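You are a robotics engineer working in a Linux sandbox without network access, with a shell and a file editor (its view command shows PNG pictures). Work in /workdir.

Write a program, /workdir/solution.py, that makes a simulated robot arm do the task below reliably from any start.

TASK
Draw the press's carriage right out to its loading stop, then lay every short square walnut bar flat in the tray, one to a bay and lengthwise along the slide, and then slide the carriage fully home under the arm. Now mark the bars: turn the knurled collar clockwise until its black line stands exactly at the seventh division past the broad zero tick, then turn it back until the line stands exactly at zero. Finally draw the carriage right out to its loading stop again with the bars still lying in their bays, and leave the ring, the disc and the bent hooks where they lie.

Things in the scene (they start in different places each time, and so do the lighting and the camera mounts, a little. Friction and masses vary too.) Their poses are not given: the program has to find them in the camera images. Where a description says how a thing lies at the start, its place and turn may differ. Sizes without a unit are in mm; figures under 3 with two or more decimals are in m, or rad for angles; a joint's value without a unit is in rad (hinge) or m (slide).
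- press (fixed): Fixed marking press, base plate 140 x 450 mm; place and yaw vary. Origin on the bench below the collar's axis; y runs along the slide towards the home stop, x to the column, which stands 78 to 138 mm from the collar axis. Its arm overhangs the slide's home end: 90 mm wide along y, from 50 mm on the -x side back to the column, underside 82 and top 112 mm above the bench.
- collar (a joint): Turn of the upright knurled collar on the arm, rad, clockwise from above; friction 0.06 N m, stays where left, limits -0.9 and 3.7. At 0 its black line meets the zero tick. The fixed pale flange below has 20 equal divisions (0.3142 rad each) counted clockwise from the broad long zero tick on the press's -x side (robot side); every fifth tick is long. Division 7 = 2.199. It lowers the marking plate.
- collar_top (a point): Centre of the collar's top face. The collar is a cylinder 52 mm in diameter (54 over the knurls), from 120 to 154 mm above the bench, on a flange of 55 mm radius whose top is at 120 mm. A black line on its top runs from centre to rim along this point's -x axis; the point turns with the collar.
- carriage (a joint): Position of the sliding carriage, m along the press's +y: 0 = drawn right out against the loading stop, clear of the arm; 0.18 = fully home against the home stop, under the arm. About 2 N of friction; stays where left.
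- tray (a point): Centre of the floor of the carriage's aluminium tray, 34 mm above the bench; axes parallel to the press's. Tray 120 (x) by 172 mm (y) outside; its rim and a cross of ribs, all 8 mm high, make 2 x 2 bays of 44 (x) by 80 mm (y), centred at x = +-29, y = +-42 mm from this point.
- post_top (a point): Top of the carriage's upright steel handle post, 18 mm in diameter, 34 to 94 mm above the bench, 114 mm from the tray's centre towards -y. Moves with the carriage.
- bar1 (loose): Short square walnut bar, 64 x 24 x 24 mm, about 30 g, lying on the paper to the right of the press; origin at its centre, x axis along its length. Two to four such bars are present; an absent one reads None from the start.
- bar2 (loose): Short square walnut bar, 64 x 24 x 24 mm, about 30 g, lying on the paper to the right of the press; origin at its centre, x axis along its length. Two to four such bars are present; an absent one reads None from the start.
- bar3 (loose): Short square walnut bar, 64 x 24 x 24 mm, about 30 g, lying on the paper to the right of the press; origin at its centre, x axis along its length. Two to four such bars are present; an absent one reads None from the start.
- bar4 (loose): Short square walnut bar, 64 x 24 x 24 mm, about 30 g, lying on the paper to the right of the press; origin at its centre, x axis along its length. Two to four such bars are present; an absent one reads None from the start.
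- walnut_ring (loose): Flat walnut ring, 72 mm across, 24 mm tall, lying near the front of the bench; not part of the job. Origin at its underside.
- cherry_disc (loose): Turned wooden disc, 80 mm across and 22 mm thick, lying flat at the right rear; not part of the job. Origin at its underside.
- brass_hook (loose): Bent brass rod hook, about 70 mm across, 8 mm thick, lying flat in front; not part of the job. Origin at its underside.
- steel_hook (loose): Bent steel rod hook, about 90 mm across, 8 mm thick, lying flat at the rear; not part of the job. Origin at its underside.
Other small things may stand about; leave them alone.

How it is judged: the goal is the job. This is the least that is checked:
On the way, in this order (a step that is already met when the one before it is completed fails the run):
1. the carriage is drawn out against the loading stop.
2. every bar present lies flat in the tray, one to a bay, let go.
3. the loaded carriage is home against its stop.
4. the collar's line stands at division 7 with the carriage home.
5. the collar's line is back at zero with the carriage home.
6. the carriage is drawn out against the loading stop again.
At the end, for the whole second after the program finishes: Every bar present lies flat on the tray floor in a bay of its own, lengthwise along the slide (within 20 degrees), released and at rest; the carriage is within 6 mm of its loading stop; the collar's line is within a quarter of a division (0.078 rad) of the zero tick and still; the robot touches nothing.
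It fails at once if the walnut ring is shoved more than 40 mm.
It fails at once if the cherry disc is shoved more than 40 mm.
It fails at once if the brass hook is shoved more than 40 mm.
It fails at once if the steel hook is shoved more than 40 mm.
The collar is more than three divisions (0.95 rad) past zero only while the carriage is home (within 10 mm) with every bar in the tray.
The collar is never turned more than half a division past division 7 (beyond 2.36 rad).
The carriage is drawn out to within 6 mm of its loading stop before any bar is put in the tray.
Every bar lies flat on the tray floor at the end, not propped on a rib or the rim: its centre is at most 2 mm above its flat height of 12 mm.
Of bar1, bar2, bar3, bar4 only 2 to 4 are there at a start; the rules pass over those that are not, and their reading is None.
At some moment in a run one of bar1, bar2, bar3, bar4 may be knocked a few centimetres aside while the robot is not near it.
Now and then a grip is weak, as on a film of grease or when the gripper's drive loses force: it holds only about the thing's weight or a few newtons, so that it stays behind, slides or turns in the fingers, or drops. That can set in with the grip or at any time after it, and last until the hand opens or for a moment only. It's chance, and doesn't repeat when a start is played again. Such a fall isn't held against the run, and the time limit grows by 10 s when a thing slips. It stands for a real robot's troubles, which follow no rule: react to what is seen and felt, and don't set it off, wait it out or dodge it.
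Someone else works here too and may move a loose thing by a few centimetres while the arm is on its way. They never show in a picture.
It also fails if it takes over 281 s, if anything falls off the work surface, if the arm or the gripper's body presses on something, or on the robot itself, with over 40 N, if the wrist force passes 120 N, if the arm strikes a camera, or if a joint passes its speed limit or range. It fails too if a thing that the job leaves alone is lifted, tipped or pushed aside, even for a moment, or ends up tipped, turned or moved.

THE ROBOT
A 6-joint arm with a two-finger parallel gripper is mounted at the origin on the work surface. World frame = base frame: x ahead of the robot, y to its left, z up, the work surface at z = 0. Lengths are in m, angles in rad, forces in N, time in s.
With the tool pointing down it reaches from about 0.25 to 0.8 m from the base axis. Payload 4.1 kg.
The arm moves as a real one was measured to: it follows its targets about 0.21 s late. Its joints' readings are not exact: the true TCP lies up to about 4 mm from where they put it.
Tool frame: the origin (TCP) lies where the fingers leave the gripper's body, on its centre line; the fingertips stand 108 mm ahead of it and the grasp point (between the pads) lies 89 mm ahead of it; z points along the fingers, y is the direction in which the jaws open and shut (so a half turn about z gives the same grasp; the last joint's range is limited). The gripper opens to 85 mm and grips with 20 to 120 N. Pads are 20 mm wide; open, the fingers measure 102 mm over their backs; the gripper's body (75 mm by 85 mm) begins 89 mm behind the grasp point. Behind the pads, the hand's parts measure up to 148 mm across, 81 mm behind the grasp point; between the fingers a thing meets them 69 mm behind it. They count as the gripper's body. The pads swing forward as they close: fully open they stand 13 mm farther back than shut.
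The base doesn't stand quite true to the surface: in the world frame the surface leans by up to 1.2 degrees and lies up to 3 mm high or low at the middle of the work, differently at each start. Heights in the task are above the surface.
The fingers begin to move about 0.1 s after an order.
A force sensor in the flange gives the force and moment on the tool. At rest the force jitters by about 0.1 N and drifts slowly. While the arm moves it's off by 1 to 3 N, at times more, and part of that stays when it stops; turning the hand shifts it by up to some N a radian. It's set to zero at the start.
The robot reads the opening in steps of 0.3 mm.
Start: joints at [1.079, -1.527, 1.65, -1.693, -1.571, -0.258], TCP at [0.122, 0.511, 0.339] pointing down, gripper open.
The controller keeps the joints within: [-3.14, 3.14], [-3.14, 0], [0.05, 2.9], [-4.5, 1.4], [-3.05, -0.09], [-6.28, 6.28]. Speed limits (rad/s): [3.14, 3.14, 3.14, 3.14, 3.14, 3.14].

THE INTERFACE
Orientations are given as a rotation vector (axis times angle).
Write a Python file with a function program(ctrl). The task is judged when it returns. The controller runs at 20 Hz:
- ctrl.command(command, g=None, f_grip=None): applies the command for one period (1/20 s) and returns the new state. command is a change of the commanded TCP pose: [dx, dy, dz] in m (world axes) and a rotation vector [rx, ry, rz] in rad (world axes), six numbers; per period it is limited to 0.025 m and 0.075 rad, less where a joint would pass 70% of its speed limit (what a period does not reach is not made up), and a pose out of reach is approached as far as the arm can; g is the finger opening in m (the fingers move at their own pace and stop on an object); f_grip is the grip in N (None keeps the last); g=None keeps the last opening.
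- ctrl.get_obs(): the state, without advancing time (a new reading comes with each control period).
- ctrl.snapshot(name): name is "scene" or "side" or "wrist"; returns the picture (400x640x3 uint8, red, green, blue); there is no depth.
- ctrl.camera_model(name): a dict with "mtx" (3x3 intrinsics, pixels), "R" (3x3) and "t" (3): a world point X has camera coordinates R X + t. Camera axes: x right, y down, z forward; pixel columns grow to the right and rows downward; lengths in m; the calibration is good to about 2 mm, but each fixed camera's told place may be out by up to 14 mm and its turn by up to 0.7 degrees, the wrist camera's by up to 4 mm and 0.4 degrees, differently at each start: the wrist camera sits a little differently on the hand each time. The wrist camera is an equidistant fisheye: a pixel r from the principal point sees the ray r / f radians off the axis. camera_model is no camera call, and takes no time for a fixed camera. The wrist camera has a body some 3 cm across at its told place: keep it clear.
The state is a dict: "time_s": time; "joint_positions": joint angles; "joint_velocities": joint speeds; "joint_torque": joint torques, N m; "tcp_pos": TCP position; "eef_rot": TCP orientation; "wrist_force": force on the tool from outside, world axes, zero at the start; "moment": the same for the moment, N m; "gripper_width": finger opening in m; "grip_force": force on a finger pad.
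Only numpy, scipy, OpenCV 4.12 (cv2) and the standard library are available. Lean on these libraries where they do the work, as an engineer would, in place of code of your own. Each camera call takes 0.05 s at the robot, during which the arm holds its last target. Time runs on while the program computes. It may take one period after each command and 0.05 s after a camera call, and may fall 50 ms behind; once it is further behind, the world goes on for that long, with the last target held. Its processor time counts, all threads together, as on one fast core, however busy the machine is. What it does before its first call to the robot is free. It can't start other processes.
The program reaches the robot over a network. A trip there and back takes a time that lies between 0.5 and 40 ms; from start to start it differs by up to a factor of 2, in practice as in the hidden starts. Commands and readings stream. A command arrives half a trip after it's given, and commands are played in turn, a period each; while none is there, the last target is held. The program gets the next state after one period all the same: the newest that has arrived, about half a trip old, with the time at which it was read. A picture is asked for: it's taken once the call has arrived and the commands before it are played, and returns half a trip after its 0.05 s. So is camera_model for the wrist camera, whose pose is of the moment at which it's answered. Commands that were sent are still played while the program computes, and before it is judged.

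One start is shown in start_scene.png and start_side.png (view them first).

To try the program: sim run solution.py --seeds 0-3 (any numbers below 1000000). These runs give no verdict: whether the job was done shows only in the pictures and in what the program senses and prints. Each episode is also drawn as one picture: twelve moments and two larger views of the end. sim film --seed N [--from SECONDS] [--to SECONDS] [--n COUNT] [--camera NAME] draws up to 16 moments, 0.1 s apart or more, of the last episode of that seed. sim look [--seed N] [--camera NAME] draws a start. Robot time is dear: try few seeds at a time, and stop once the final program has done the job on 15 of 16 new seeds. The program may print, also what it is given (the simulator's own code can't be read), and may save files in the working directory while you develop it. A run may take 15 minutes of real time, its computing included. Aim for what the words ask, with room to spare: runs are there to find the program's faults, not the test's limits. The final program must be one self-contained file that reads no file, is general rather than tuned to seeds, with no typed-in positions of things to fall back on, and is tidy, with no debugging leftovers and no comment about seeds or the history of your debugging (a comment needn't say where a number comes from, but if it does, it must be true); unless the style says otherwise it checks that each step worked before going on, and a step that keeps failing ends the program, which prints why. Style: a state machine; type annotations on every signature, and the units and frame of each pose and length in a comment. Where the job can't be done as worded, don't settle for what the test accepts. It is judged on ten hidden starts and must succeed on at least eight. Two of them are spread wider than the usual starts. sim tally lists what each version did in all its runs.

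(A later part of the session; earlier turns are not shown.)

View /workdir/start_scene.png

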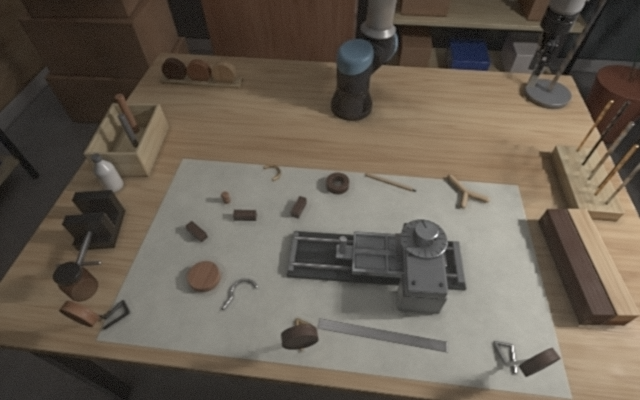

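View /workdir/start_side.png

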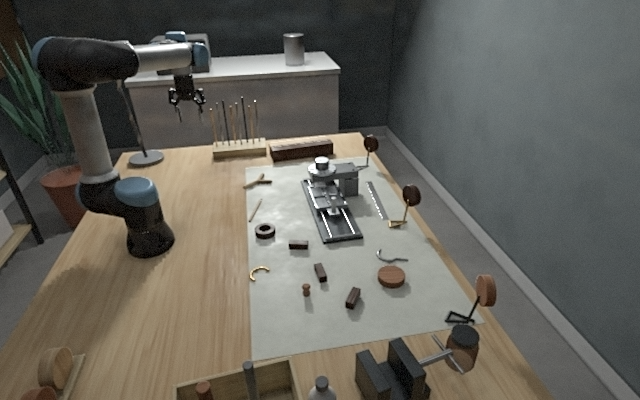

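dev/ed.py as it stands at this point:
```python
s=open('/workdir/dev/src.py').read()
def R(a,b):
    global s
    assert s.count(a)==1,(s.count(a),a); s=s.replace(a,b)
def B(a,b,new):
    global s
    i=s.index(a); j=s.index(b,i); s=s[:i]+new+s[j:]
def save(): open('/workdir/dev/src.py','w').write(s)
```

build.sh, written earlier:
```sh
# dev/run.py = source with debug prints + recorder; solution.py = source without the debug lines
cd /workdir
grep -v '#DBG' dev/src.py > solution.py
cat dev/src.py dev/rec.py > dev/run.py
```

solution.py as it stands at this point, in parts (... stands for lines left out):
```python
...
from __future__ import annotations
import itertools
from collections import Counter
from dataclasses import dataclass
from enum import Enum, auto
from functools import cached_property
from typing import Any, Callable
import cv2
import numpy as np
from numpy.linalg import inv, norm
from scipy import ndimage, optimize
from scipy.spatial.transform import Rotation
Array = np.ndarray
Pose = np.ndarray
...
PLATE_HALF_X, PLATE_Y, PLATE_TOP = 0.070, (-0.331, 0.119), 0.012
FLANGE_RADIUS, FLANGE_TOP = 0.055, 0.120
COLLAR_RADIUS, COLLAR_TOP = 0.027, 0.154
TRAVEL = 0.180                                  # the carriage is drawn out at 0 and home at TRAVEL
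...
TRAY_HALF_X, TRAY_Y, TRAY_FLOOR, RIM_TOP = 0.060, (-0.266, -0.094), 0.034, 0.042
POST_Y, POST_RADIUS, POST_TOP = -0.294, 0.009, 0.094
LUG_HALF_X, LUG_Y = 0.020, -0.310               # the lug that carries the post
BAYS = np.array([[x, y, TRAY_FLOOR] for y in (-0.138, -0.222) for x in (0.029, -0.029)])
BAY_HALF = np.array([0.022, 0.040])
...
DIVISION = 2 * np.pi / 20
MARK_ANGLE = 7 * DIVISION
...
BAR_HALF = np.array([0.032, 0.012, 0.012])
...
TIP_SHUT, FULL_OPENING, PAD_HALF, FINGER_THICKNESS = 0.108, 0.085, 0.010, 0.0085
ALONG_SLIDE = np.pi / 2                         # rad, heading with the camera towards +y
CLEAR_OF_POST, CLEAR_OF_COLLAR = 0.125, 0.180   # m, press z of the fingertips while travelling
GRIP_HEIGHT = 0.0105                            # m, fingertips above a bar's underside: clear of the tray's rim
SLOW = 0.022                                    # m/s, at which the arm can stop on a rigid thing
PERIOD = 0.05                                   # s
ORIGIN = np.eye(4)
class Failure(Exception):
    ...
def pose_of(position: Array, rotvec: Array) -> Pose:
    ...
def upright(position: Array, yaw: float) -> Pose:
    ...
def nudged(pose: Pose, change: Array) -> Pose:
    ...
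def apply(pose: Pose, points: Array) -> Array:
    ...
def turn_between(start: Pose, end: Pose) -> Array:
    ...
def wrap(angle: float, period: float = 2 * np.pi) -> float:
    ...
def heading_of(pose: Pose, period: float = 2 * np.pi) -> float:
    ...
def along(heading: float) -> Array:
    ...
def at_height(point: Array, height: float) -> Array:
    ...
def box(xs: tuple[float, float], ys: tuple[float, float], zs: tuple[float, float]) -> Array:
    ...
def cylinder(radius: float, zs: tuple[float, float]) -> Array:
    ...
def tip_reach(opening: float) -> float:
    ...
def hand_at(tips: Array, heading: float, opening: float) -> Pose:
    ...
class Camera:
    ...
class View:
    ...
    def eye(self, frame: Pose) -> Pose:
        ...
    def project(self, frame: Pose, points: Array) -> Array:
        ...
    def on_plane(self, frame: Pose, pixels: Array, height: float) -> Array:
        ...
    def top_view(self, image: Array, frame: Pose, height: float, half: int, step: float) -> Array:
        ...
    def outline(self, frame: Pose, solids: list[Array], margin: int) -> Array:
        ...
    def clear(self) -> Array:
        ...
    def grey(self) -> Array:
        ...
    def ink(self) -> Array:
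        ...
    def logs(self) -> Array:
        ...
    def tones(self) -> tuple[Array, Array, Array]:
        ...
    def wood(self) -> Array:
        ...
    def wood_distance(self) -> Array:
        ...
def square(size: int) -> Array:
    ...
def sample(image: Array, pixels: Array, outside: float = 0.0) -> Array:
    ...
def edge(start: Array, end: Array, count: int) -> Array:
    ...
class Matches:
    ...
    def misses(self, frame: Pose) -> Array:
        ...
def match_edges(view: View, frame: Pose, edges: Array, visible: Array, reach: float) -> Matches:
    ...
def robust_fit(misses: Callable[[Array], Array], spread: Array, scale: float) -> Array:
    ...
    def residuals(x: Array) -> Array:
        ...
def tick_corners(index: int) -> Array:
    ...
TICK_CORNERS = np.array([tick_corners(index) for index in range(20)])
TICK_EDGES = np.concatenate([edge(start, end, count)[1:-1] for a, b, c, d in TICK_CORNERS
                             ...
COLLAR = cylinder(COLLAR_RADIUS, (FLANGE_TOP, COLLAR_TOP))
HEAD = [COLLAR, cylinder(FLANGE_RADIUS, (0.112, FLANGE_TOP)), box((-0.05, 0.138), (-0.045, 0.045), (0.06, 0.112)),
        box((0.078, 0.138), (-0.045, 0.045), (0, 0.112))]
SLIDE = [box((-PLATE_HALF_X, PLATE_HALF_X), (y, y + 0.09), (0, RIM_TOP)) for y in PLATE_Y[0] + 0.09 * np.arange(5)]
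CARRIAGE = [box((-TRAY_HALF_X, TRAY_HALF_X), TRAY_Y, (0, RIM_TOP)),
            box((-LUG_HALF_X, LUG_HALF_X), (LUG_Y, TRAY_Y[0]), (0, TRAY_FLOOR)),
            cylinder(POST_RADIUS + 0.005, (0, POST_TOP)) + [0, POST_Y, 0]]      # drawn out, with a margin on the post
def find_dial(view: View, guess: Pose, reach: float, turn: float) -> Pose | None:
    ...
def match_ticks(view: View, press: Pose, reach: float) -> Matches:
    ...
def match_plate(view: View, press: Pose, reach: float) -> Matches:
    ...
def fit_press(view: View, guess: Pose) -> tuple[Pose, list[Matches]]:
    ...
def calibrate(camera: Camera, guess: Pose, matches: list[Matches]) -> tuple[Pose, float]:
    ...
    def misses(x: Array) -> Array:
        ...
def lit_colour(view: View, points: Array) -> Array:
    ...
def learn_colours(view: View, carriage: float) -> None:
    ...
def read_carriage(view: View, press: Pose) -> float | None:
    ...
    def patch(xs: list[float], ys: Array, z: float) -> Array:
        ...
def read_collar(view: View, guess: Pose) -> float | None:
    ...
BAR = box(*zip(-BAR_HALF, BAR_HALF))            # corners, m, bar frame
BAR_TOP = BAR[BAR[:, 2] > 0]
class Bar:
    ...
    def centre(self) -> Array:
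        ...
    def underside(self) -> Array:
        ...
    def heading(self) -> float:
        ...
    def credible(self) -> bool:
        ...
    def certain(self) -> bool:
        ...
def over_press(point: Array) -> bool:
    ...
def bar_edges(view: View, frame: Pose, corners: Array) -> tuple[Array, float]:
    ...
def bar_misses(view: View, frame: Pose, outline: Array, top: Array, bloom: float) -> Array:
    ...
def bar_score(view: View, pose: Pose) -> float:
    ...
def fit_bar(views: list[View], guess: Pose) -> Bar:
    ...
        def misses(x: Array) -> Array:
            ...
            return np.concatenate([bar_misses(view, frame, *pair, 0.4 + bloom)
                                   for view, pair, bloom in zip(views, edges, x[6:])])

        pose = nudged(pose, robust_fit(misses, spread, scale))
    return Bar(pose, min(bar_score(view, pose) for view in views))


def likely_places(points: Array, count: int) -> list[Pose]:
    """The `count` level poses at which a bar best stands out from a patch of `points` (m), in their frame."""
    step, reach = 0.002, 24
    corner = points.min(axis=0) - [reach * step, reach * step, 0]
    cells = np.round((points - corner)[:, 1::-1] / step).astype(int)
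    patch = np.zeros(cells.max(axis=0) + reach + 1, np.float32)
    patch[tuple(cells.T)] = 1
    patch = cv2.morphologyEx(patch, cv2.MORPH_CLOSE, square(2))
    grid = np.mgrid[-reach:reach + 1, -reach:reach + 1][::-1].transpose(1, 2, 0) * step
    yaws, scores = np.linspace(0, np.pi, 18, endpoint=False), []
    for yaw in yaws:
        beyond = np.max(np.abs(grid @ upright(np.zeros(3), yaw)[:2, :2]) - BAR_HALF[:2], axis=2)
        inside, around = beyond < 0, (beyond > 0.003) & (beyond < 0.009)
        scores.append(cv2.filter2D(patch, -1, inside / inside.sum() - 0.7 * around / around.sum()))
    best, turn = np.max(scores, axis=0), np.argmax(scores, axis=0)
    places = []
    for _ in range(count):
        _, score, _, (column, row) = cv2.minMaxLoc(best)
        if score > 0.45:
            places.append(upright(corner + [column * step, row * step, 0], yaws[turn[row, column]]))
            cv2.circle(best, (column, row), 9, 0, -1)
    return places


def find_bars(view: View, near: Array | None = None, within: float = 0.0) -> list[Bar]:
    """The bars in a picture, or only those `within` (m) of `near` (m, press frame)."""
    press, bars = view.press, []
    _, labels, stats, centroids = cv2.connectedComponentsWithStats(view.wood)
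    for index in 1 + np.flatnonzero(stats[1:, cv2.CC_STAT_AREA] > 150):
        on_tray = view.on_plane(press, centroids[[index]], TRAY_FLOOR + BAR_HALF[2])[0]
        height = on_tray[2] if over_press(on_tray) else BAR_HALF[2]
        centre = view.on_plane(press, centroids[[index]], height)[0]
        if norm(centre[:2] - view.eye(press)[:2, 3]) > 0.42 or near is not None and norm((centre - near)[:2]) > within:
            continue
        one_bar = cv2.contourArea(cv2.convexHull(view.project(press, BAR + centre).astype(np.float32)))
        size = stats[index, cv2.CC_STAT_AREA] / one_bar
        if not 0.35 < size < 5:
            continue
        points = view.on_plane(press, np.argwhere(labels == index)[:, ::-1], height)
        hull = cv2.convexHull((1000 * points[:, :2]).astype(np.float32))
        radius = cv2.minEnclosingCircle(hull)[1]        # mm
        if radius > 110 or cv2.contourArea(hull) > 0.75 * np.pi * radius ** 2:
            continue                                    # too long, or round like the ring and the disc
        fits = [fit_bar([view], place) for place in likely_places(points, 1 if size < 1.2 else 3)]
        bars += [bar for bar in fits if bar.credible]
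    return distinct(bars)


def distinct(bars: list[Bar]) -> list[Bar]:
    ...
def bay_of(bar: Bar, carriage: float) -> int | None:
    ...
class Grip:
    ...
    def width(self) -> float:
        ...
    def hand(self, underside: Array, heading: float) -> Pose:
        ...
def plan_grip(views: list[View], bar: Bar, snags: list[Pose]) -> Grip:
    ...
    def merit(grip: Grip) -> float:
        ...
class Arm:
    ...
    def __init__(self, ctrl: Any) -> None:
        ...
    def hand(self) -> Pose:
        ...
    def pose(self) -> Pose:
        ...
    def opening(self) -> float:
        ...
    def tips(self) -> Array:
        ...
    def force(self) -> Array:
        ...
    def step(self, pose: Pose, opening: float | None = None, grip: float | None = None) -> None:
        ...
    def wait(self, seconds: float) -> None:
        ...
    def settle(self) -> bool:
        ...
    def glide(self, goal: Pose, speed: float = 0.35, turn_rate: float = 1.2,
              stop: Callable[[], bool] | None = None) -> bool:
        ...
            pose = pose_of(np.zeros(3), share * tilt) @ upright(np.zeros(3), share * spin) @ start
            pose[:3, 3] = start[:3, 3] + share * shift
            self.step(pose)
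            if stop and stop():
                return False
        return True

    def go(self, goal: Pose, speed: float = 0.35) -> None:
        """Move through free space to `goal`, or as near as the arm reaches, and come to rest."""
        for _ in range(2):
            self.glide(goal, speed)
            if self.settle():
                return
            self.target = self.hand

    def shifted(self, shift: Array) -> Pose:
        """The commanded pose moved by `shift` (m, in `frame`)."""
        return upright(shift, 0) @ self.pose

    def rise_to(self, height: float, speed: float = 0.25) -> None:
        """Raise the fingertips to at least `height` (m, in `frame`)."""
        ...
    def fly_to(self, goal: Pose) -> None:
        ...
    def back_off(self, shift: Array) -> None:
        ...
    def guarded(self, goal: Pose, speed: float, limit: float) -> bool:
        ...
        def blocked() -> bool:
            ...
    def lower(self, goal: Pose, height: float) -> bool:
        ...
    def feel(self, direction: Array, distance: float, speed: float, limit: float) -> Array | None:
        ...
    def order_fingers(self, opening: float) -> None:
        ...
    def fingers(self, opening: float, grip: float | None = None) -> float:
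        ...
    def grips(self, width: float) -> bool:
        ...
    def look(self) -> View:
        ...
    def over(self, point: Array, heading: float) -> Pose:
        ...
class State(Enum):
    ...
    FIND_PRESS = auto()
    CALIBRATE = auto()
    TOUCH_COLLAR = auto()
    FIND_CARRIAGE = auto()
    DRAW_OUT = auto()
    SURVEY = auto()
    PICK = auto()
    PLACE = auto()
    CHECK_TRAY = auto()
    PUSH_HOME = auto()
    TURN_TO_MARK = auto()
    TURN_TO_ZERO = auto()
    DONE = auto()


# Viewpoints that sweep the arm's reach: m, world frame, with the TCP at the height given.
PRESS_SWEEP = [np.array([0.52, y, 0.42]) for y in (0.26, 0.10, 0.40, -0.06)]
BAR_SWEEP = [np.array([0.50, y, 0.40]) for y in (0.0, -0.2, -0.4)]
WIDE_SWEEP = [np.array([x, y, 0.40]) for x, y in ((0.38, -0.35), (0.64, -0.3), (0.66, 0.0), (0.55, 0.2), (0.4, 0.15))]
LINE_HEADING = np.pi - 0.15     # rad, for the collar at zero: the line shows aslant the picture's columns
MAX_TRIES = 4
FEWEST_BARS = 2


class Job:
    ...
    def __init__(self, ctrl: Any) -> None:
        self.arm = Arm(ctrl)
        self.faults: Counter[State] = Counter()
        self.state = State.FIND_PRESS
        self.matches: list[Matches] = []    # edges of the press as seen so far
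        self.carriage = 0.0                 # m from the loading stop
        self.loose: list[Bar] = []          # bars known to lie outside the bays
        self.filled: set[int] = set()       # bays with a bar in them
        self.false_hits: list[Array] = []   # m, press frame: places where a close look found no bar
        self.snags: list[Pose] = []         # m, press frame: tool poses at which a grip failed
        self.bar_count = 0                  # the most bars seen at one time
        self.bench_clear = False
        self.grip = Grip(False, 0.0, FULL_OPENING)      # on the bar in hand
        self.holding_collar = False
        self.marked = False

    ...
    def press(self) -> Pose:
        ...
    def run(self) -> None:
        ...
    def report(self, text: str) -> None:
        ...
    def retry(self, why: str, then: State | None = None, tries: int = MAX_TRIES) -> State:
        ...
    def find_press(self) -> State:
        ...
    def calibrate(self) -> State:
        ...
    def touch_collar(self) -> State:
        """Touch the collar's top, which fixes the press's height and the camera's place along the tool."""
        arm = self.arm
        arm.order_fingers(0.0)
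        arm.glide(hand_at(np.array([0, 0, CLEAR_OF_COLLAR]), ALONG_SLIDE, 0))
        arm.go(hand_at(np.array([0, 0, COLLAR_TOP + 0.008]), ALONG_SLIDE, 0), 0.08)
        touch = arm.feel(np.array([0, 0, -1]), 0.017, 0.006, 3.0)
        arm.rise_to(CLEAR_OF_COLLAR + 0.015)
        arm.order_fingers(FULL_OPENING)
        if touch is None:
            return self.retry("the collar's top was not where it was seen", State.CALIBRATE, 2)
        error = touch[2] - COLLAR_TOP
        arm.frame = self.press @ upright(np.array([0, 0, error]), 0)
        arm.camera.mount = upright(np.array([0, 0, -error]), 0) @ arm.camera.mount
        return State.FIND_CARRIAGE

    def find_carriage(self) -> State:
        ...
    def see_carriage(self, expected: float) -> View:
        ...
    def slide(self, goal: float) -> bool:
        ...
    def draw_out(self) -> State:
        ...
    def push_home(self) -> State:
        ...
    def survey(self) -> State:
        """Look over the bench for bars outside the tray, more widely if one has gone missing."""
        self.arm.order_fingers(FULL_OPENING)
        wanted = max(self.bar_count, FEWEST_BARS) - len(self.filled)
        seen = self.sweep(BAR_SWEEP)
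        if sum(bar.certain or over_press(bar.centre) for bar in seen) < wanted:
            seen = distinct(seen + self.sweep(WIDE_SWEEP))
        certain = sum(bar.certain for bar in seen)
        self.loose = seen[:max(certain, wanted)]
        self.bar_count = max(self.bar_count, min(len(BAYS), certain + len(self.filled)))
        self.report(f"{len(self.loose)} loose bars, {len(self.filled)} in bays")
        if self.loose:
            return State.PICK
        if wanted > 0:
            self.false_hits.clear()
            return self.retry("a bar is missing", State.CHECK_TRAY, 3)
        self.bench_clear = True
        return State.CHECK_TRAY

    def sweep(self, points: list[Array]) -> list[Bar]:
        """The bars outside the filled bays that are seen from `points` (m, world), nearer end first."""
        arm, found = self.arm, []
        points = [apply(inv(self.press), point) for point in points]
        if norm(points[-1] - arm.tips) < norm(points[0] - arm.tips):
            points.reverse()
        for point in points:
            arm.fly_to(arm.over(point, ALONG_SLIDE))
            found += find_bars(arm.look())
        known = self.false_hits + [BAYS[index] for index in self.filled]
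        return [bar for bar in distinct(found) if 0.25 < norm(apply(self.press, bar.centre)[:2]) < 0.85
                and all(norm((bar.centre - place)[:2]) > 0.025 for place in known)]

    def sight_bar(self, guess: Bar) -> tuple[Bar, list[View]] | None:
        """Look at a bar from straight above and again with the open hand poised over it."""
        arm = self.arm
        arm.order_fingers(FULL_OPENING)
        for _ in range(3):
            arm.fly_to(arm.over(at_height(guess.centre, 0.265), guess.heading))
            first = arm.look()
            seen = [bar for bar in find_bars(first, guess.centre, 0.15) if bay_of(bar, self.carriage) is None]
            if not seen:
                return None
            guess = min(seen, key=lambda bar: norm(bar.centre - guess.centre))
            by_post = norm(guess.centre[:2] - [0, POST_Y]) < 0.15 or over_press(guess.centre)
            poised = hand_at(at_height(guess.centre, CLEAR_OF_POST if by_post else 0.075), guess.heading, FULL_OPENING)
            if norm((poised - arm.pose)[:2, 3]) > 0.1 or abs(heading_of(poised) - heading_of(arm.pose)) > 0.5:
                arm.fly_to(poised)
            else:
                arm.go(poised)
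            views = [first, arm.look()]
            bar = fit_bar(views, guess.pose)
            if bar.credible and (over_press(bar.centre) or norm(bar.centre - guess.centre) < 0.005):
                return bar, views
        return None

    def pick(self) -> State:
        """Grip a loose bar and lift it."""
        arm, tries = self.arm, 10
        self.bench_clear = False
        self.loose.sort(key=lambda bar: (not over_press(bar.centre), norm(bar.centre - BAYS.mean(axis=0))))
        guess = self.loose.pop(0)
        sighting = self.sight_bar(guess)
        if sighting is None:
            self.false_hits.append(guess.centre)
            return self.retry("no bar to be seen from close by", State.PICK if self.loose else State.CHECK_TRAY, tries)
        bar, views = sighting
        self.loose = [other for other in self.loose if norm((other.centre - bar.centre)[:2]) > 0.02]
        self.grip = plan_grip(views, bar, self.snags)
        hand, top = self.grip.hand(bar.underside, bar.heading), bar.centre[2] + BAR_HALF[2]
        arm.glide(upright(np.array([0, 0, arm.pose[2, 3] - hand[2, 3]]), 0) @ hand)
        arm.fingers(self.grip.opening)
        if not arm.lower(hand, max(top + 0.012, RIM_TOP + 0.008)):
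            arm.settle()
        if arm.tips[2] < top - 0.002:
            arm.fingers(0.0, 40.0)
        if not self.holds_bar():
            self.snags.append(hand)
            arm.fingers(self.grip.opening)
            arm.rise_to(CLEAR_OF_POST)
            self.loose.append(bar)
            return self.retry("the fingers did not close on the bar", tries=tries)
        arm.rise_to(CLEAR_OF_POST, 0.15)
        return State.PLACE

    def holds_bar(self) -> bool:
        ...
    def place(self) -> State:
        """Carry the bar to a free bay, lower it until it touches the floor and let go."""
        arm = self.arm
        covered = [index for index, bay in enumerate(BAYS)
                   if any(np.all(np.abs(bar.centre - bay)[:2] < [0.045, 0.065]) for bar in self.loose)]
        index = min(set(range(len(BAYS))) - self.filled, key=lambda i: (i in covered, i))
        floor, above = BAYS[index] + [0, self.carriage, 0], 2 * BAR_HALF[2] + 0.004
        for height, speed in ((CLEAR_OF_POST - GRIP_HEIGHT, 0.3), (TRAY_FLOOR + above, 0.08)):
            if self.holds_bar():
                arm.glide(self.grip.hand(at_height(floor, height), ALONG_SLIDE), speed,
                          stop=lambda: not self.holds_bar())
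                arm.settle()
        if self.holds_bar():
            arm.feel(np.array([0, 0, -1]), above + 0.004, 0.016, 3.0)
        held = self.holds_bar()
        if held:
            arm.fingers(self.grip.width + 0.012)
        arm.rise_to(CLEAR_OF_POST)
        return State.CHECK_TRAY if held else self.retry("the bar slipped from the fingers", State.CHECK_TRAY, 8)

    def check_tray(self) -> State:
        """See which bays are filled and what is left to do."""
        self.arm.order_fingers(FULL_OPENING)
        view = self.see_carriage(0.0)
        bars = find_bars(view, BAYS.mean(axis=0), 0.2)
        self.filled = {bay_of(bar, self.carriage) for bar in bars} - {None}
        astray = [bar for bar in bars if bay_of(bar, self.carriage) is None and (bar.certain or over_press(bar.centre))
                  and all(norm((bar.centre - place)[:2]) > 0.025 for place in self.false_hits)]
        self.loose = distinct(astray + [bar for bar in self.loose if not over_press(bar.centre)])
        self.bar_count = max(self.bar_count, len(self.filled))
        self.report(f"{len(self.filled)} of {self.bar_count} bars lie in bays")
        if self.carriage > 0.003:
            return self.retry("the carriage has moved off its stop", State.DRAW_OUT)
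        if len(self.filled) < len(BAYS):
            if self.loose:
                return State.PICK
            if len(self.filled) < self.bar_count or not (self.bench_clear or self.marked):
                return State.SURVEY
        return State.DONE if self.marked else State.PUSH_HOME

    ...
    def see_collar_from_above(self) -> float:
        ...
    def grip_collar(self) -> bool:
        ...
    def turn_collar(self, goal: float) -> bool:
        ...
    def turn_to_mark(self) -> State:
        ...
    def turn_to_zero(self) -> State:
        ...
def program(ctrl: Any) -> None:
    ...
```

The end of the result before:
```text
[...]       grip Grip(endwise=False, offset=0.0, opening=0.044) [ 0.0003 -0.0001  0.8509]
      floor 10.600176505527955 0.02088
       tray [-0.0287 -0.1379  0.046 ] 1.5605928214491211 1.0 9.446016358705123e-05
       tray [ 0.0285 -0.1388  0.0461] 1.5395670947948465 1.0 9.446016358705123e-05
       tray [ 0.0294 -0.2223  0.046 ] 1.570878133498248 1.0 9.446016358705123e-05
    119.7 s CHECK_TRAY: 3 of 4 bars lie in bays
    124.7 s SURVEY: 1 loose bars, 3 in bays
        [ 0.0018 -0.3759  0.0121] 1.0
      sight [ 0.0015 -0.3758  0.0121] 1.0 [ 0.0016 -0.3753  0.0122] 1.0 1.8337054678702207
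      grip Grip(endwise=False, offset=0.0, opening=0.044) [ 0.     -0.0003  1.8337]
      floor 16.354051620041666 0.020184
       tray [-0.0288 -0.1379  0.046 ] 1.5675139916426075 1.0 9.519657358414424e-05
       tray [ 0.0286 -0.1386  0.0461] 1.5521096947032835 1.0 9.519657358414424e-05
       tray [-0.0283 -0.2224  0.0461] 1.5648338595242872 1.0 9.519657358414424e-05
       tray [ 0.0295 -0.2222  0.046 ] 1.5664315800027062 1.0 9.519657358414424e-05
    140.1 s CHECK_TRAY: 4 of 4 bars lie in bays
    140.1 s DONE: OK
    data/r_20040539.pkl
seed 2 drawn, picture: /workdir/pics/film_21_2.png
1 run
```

```bash
cd /workdir; cat > dev/e4.py <<'E'
from ed import *
R('''def likely_places(''','''def locate_bar(views: list[View], guess: Pose) -> Bar:
    """Fit a bar from `guess` (press frame); by the press, try the heights that it may rest at as well."""
    best = fit_bar(views, guess)
    if over_press(guess[:3, 3]):
        pixel = views[0].project(views[0].press, guess[None, :3, 3])
        for rest in (0.0, RIM_TOP, 2 * PLATE_TOP):
            if best.score < 0.95:
                centre = views[0].on_plane(views[0].press, pixel, rest + BAR_HALF[2])[0]
                best = max(best, fit_bar(views, upright(centre, heading_of(guess))), key=lambda bar: bar.score)
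    return best


def likely_places(''')
R("fits = [fit_bar([view], place)","fits = [locate_bar([view], place)")
R("bar = fit_bar(views, guess.pose)","bar = locate_bar(views, guess.pose)")
R('''        self.bar_count = max(self.bar_count, min(len(BAYS), certain + len(self.filled)))
''','')
R('''        arm.rise_to(CLEAR_OF_POST, 0.15)
''','''        self.bar_count = max(self.bar_count, len(self.filled) + 1)
        arm.rise_to(CLEAR_OF_POST, 0.15)
''')
R("# the most bars seen at one time","# the most bars that were in the bays and the hand at one time")
R('''        self.report(f"{len(self.filled)} of {self.bar_count} bars lie in bays")''','''        self.report(f"bays filled: {len(self.filled)}")''')
R('''self.report(f"{len(self.loose)} loose bars, {len(self.filled)} in bays")''','''self.report(f"loose bars: {len(self.loose)}")''')
R('''        known = self.false_hits + [BAYS[index] for index in self.filled]
        return [bar for bar in distinct(found) if 0.25 < norm(apply(self.press, bar.centre)[:2]) < 0.85
                and all(norm((bar.centre - place)[:2]) > 0.025 for place in known)]
''','''        return [bar for bar in distinct(found) if self.worth_a_look(bar)]

    def worth_a_look(self, bar: Bar) -> bool:
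        """Whether a sighting is within reach, outside the filled bays and not twice disproved from close by."""
        def count_near(places: list[Array]) -> int:
            return sum(norm((bar.centre - place)[:2]) < 0.025 for place in places)

        in_bay = count_near([BAYS[index] for index in self.filled]) > 0
        return 0.25 < norm(apply(self.press, bar.centre)[:2]) < 0.85 and not in_bay and count_near(self.false_hits) < 2
''')
B("        astray = [","        self.loose = distinct(astray",'''        astray = [bar for bar in bars if (bar.certain or over_press(bar.centre)) and self.worth_a_look(bar)]
''')
R("for y in (0.0, -0.2, -0.4)]","for y in (0.0, -0.22, -0.44)]")
R("COLLAR_TOP + 0.008]), ALONG_SLIDE, 0), 0.08)","COLLAR_TOP + 0.013]), ALONG_SLIDE, 0), 0.08)")
R("0.017, 0.006, 3.0)","0.021, 0.008, 3.0)")
B("    def go(self","    def shifted",'''    def go(self, goal: Pose, speed: float = 0.35, stop: Callable[[], bool] | None = None) -> None:
        """Move through free space to `goal`, as far as the arm reaches or until `stop`, and come to rest."""
        for _ in range(2):
            self.glide(goal, speed, stop=stop)
            if self.settle():
                return
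            print('  resync',self.hand[:3,3]-self.target[:3,3]) #DBG
            self.target = self.hand

''')
R('''                arm.glide(self.grip.hand(at_height(floor, height), ALONG_SLIDE), speed,
                          stop=lambda: not self.holds_bar())
                arm.settle()
''','''                arm.go(self.grip.hand(at_height(floor, height), ALONG_SLIDE), speed, lambda: not self.holds_bar())
''')
R("        arm.glide(upright(np.array([0, 0, arm.pose[2, 3] - hand[2, 3]]), 0) @ hand)\n","        arm.go(upright(np.array([0, 0, arm.pose[2, 3] - hand[2, 3]]), 0) @ hand)\n")
save()
E
cd dev; python3 e4.py; cd ..; sh dev/build.sh; sim run dev/run.py --seeds 5,20,21,22 > o.txt; grep -v '^       tray\|^        \[\|collar\|colours\|cal' o.txt
```

```text
seed 5: ran (131.85 s, 1.04 s of it while the program computed)
  peaks (forces smoothed over 0.04 s; joint_speed as a share of its limit): {'wrist_N': 26.34, 'joint_speed': 0.4}; upsets: ['bar4 knocked at 62.8 s']
  printed:
    touch 4.309730424118335
     15.3 s FIND_CARRIAGE: press at [0.609 0.208] m, fitted to 0.14 pixels
    stop -0.5161063860652515 0.06410301331537821 [-4.1698  9.9112  7.2337]
     24.6 s DRAW_OUT: carriage at -0.1 mm
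     29.5 s SURVEY: loose bars: 2
      sight [-0.0146 -0.4783  0.0121] 0.9583333333333334 [-0.0142 -0.4779  0.0116] 0.875 1.9673089742423064
      grip Grip(endwise=False, offset=0.0, opening=0.044) [-0.0002 -0.0003  1.9673]
      floor 10.521601171572831 0.02088
     45.9 s CHECK_TRAY: bays filled: 1
      sight [-0.2143 -0.5591  0.0121] 1.0 [-0.2139 -0.559   0.0114] 1.0 0.8403484720555128
      grip Grip(endwise=False, offset=0.0, opening=0.044) [-0.0003 -0.0002  0.8403]
      floor 10.239028522870244 0.021228
     63.1 s CHECK_TRAY: bays filled: 1
      sight [ 0.0366 -0.1462  0.046 ] 1.0 [ 0.037  -0.1453  0.0462] 1.0 1.5542384261880962
      grip Grip(endwise=False, offset=0.0, opening=0.044) [ 0.0379 -0.1027  1.551 ]
      floor 10.749207524955285 0.02088
     76.6 s CHECK_TRAY: bays filled: 2
     81.6 s SURVEY: loose bars: 0
     84.2 s CHECK_TRAY: bays filled: 2
    stop 180.20851668340254 0.0001296073289897004 [ -4.2466 -10.9314   6.3556]
     95.3 s PUSH_HOME: carriage at 179.3 mm
    108.1 s TURN_TO_MARK: line at division 6.99
    115.6 s TURN_TO_ZERO: line at division 0.01
      released 0.005511882222570601
    stop -0.9042352686458033 0.17934915345821908 [-4.6854 11.0037  4.4785]
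    130.2 s DRAW_OUT: carriage at -0.1 mm
    130.5 s CHECK_TRAY: bays filled: 2
    130.5 s DONE: OK
    data/r_20365734.pkl
seed 20: ran (120.52 s, 0.97 s of it while the program computed)
  peaks (forces smoothed over 0.04 s; joint_speed as a share of its limit): {'wrist_N': 34.5, 'joint_speed': 0.55}; upsets: ['bar1 was moved 26 mm at 21.2 s']
  printed:
    touch 2.4164802512456065
     15.8 s FIND_CARRIAGE: press at [0.503 0.238] m, fitted to 0.15 pixels
    stop -0.01574639133566924 0.09283974630216416 [-0.2819 12.9144  3.5596]
     25.5 s DRAW_OUT: carriage at 0.1 mm
     30.3 s SURVEY: loose bars: 2
      sight [-0.1065 -0.4424  0.0119] 1.0 [-0.1066 -0.4423  0.0108] 1.0 2.8460994498078636
      grip Grip(endwise=False, offset=0.0, opening=0.044) [ 0.0001 -0.0001  2.8461]
      floor 13.838374430590605 0.020532
     46.9 s CHECK_TRAY: bays filled: 1
      sight [-0.0024 -0.5164  0.012 ] 1.0 [-0.0024 -0.5162  0.0112] 1.0 1.1752655667419165
      grip Grip(endwise=False, offset=0.0, opening=0.044) [-0.     -0.0001  1.1753]
      floor 10.254144025852451 0.021228
     63.5 s CHECK_TRAY: bays filled: 2
     68.3 s SURVEY: loose bars: 0
     71.0 s CHECK_TRAY: bays filled: 2
    stop 180.20516651610964 0.00012913653733587216 [ -7.345  -11.4786  15.1713]
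     82.1 s PUSH_HOME: carriage at 179.7 mm
     96.7 s TURN_TO_MARK: line at division 7.00
    104.2 s TURN_TO_ZERO: line at division -0.01
      released 0.008343653794963345
    stop -0.2928862997683135 0.17972654460200427 [ 1.7629 11.3275 -2.2303]
    118.9 s DRAW_OUT: carriage at 0.1 mm
    119.1 s CHECK_TRAY: bays filled: 2
    119.1 s DONE: OK
    data/r_20338628.pkl
seed 21: stopped at 116.94 s: the force at the wrist passed 120 N (116.94 s, 2.34 s of it while the program computed)
  peaks (forces smoothed over 0.04 s; joint_speed as a share of its limit): {'wrist_N': 121.47, 'joint_speed': 0.47}; upsets: ['bar1 knocked at 41.8 s']
  printed:
    touch 2.7094332501621246
     15.6 s FIND_CARRIAGE: press at [0.578 0.351] m, fitted to 0.13 pixels
    stop -0.9593166950558341 0.10972572102491124 [-4.1858 11.8689  5.3181]
     25.8 s DRAW_OUT: carriage at -1.0 mm
     31.0 s SURVEY: loose bars: 4
      sight [ 0.0379 -0.5319  0.0121] 0.9583333333333334 [ 0.0379 -0.5317  0.0122] 0.9583333333333334 2.9033178882711006
      grip Grip(endwise=False, offset=0.0, opening=0.044) [-0.     -0.0003  2.9033]
      floor 10.271732228645774 0.02088
     47.9 s CHECK_TRAY: bays filled: 0
      sight [ 0.0299 -0.1392  0.0542] 1.0 [ 0.0306 -0.1375  0.052 ] 0.75 1.5676140718651788
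      grip Grip(endwise=False, offset=0.0, opening=0.044) [ 0.0431 -0.1128  1.5637]
      floor 15.537929744927334 0.02262
     61.2 s CHECK_TRAY: bays filled: 0
      sight [ 0.0293 -0.141   0.0541] 1.0 [ 0.0297 -0.1396  0.0518] 0.9583333333333334 1.571959024580728
      grip Grip(endwise=False, offset=0.0, opening=0.044) [ 0.0638 -0.1095  1.5685]
     68.2 s PLACE: the bar slipped from the fingers
     69.7 s CHECK_TRAY: bays filled: 0
     70.8 s PICK: no bar to be seen from close by
      sight [ 0.1755 -0.6622  0.0121] 1.0 [ 0.1754 -0.6621  0.0131] 0.9722222222222222 1.424430519149233
      grip Grip(endwise=False, offset=0.0, opening=0.044) [-0.0002 -0.0001  1.4244]
      floor 34.03137813768574 0.02088
     86.8 s CHECK_TRAY: bays filled: 0
      sight [ 0.0296 -0.1411  0.0542] 0.6666666666666666 [ 0.0304 -0.137   0.0747] 0.9166666666666666 1.5673470981766162
      grip Grip(endwise=False, offset=0.0, opening=0.044) [ 0.0209 -0.1322  1.5618]
      resync [0.0002 0.     0.0009]
      resync [0.0002 0.     0.0007]
      floor 39.010966175743036 0.020532
      resync [-0.0005 -0.0001 -0.0017]
    101.2 s CHECK_TRAY: bays filled: 0
    102.5 s PICK: no bar to be seen from close by
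      sight [-0.0428 -0.7623  0.012 ] 1.0 [-0.0428 -0.7617  0.0124] 1.0 0.044980393880204916
      grip Grip(endwise=False, offset=0.0, opening=0.044) [ 0.    -0.     0.045]
      resync [0.0032 0.0009 0.0103]
    data/r_20366263.pkl
seed 22: ran (144.9 s, 1.06 s of it while the program computed)
  peaks (forces smoothed over 0.04 s; joint_speed as a share of its limit): {'wrist_N': 20.86, 'joint_speed': 0.47}
  printed:
    touch 4.036737077545899
     15.4 s FIND_CARRIAGE: press at [0.613 0.264] m, fitted to 0.13 pixels
    stop -0.3356649421030755 0.09660816452458046 [-3.4289 10.1789  3.0069]
     25.2 s DRAW_OUT: carriage at 0.3 mm
     30.3 s SURVEY: loose bars: 4
      sight [-0.0041 -0.4006  0.012 ] 1.0 [-0.0042 -0.4006  0.0119] 1.0 3.0827178883040878
      grip Grip(endwise=False, offset=0.0, opening=0.044) [ 0.0002  0.     -0.0589]
      floor 11.656666338927382 0.02088
     47.7 s CHECK_TRAY: bays filled: 1
      sight [-0.1112 -0.3956  0.012 ] 1.0 [-0.1109 -0.3953  0.0106] 1.0 1.2467728293670284
      grip Grip(endwise=False, offset=0.0, opening=0.044) [-0.0001 -0.0003  1.2468]
      floor 10.571478474811101 0.02088
     64.0 s CHECK_TRAY: bays filled: 2
      sight [-0.026  -0.6023  0.0121] 1.0 [-0.0259 -0.6021  0.0112] 1.0 1.9452534414038205
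      grip Grip(endwise=False, offset=0.0, opening=0.044) [-0.     -0.0002  1.9453]
      floor 10.868309759439754 0.02088
     80.9 s CHECK_TRAY: bays filled: 3
      sight [-0.2308 -0.6483  0.012 ] 1.0 [-0.2299 -0.648   0.0106] 0.8333333333333334 1.518317760234798
      grip Grip(endwise=False, offset=0.0, opening=0.044) [-0.0001 -0.0003  1.5183]
      floor 10.854229512631527 0.02088
     98.4 s CHECK_TRAY: bays filled: 4
    stop 180.05221228682183 -0.00019479726675047937 [ -7.7582 -12.1376  13.7597]
    109.6 s PUSH_HOME: carriage at 179.3 mm
    121.1 s TURN_TO_MARK: line at division 7.01
    128.6 s TURN_TO_ZERO: line at division 0.00
      released 0.0013718579429927585
    stop -0.8264245211609955 0.1793078564442858 [-1.2372  9.8113 -1.9807]
    143.2 s DRAW_OUT: carriage at 0.3 mm
    143.5 s CHECK_TRAY: bays filled: 4
    143.5 s DONE: OK
    data/r_20388175.pkl
seed 5 drawn, picture: /workdir/pics/film_25_5.png
seed 20 drawn, picture: /workdir/pics/film_25_20.png
seed 21 drawn, picture: /workdir/pics/film_25_21.png
seed 22 drawn, picture: /workdir/pics/film_25_22.png
4 run
```

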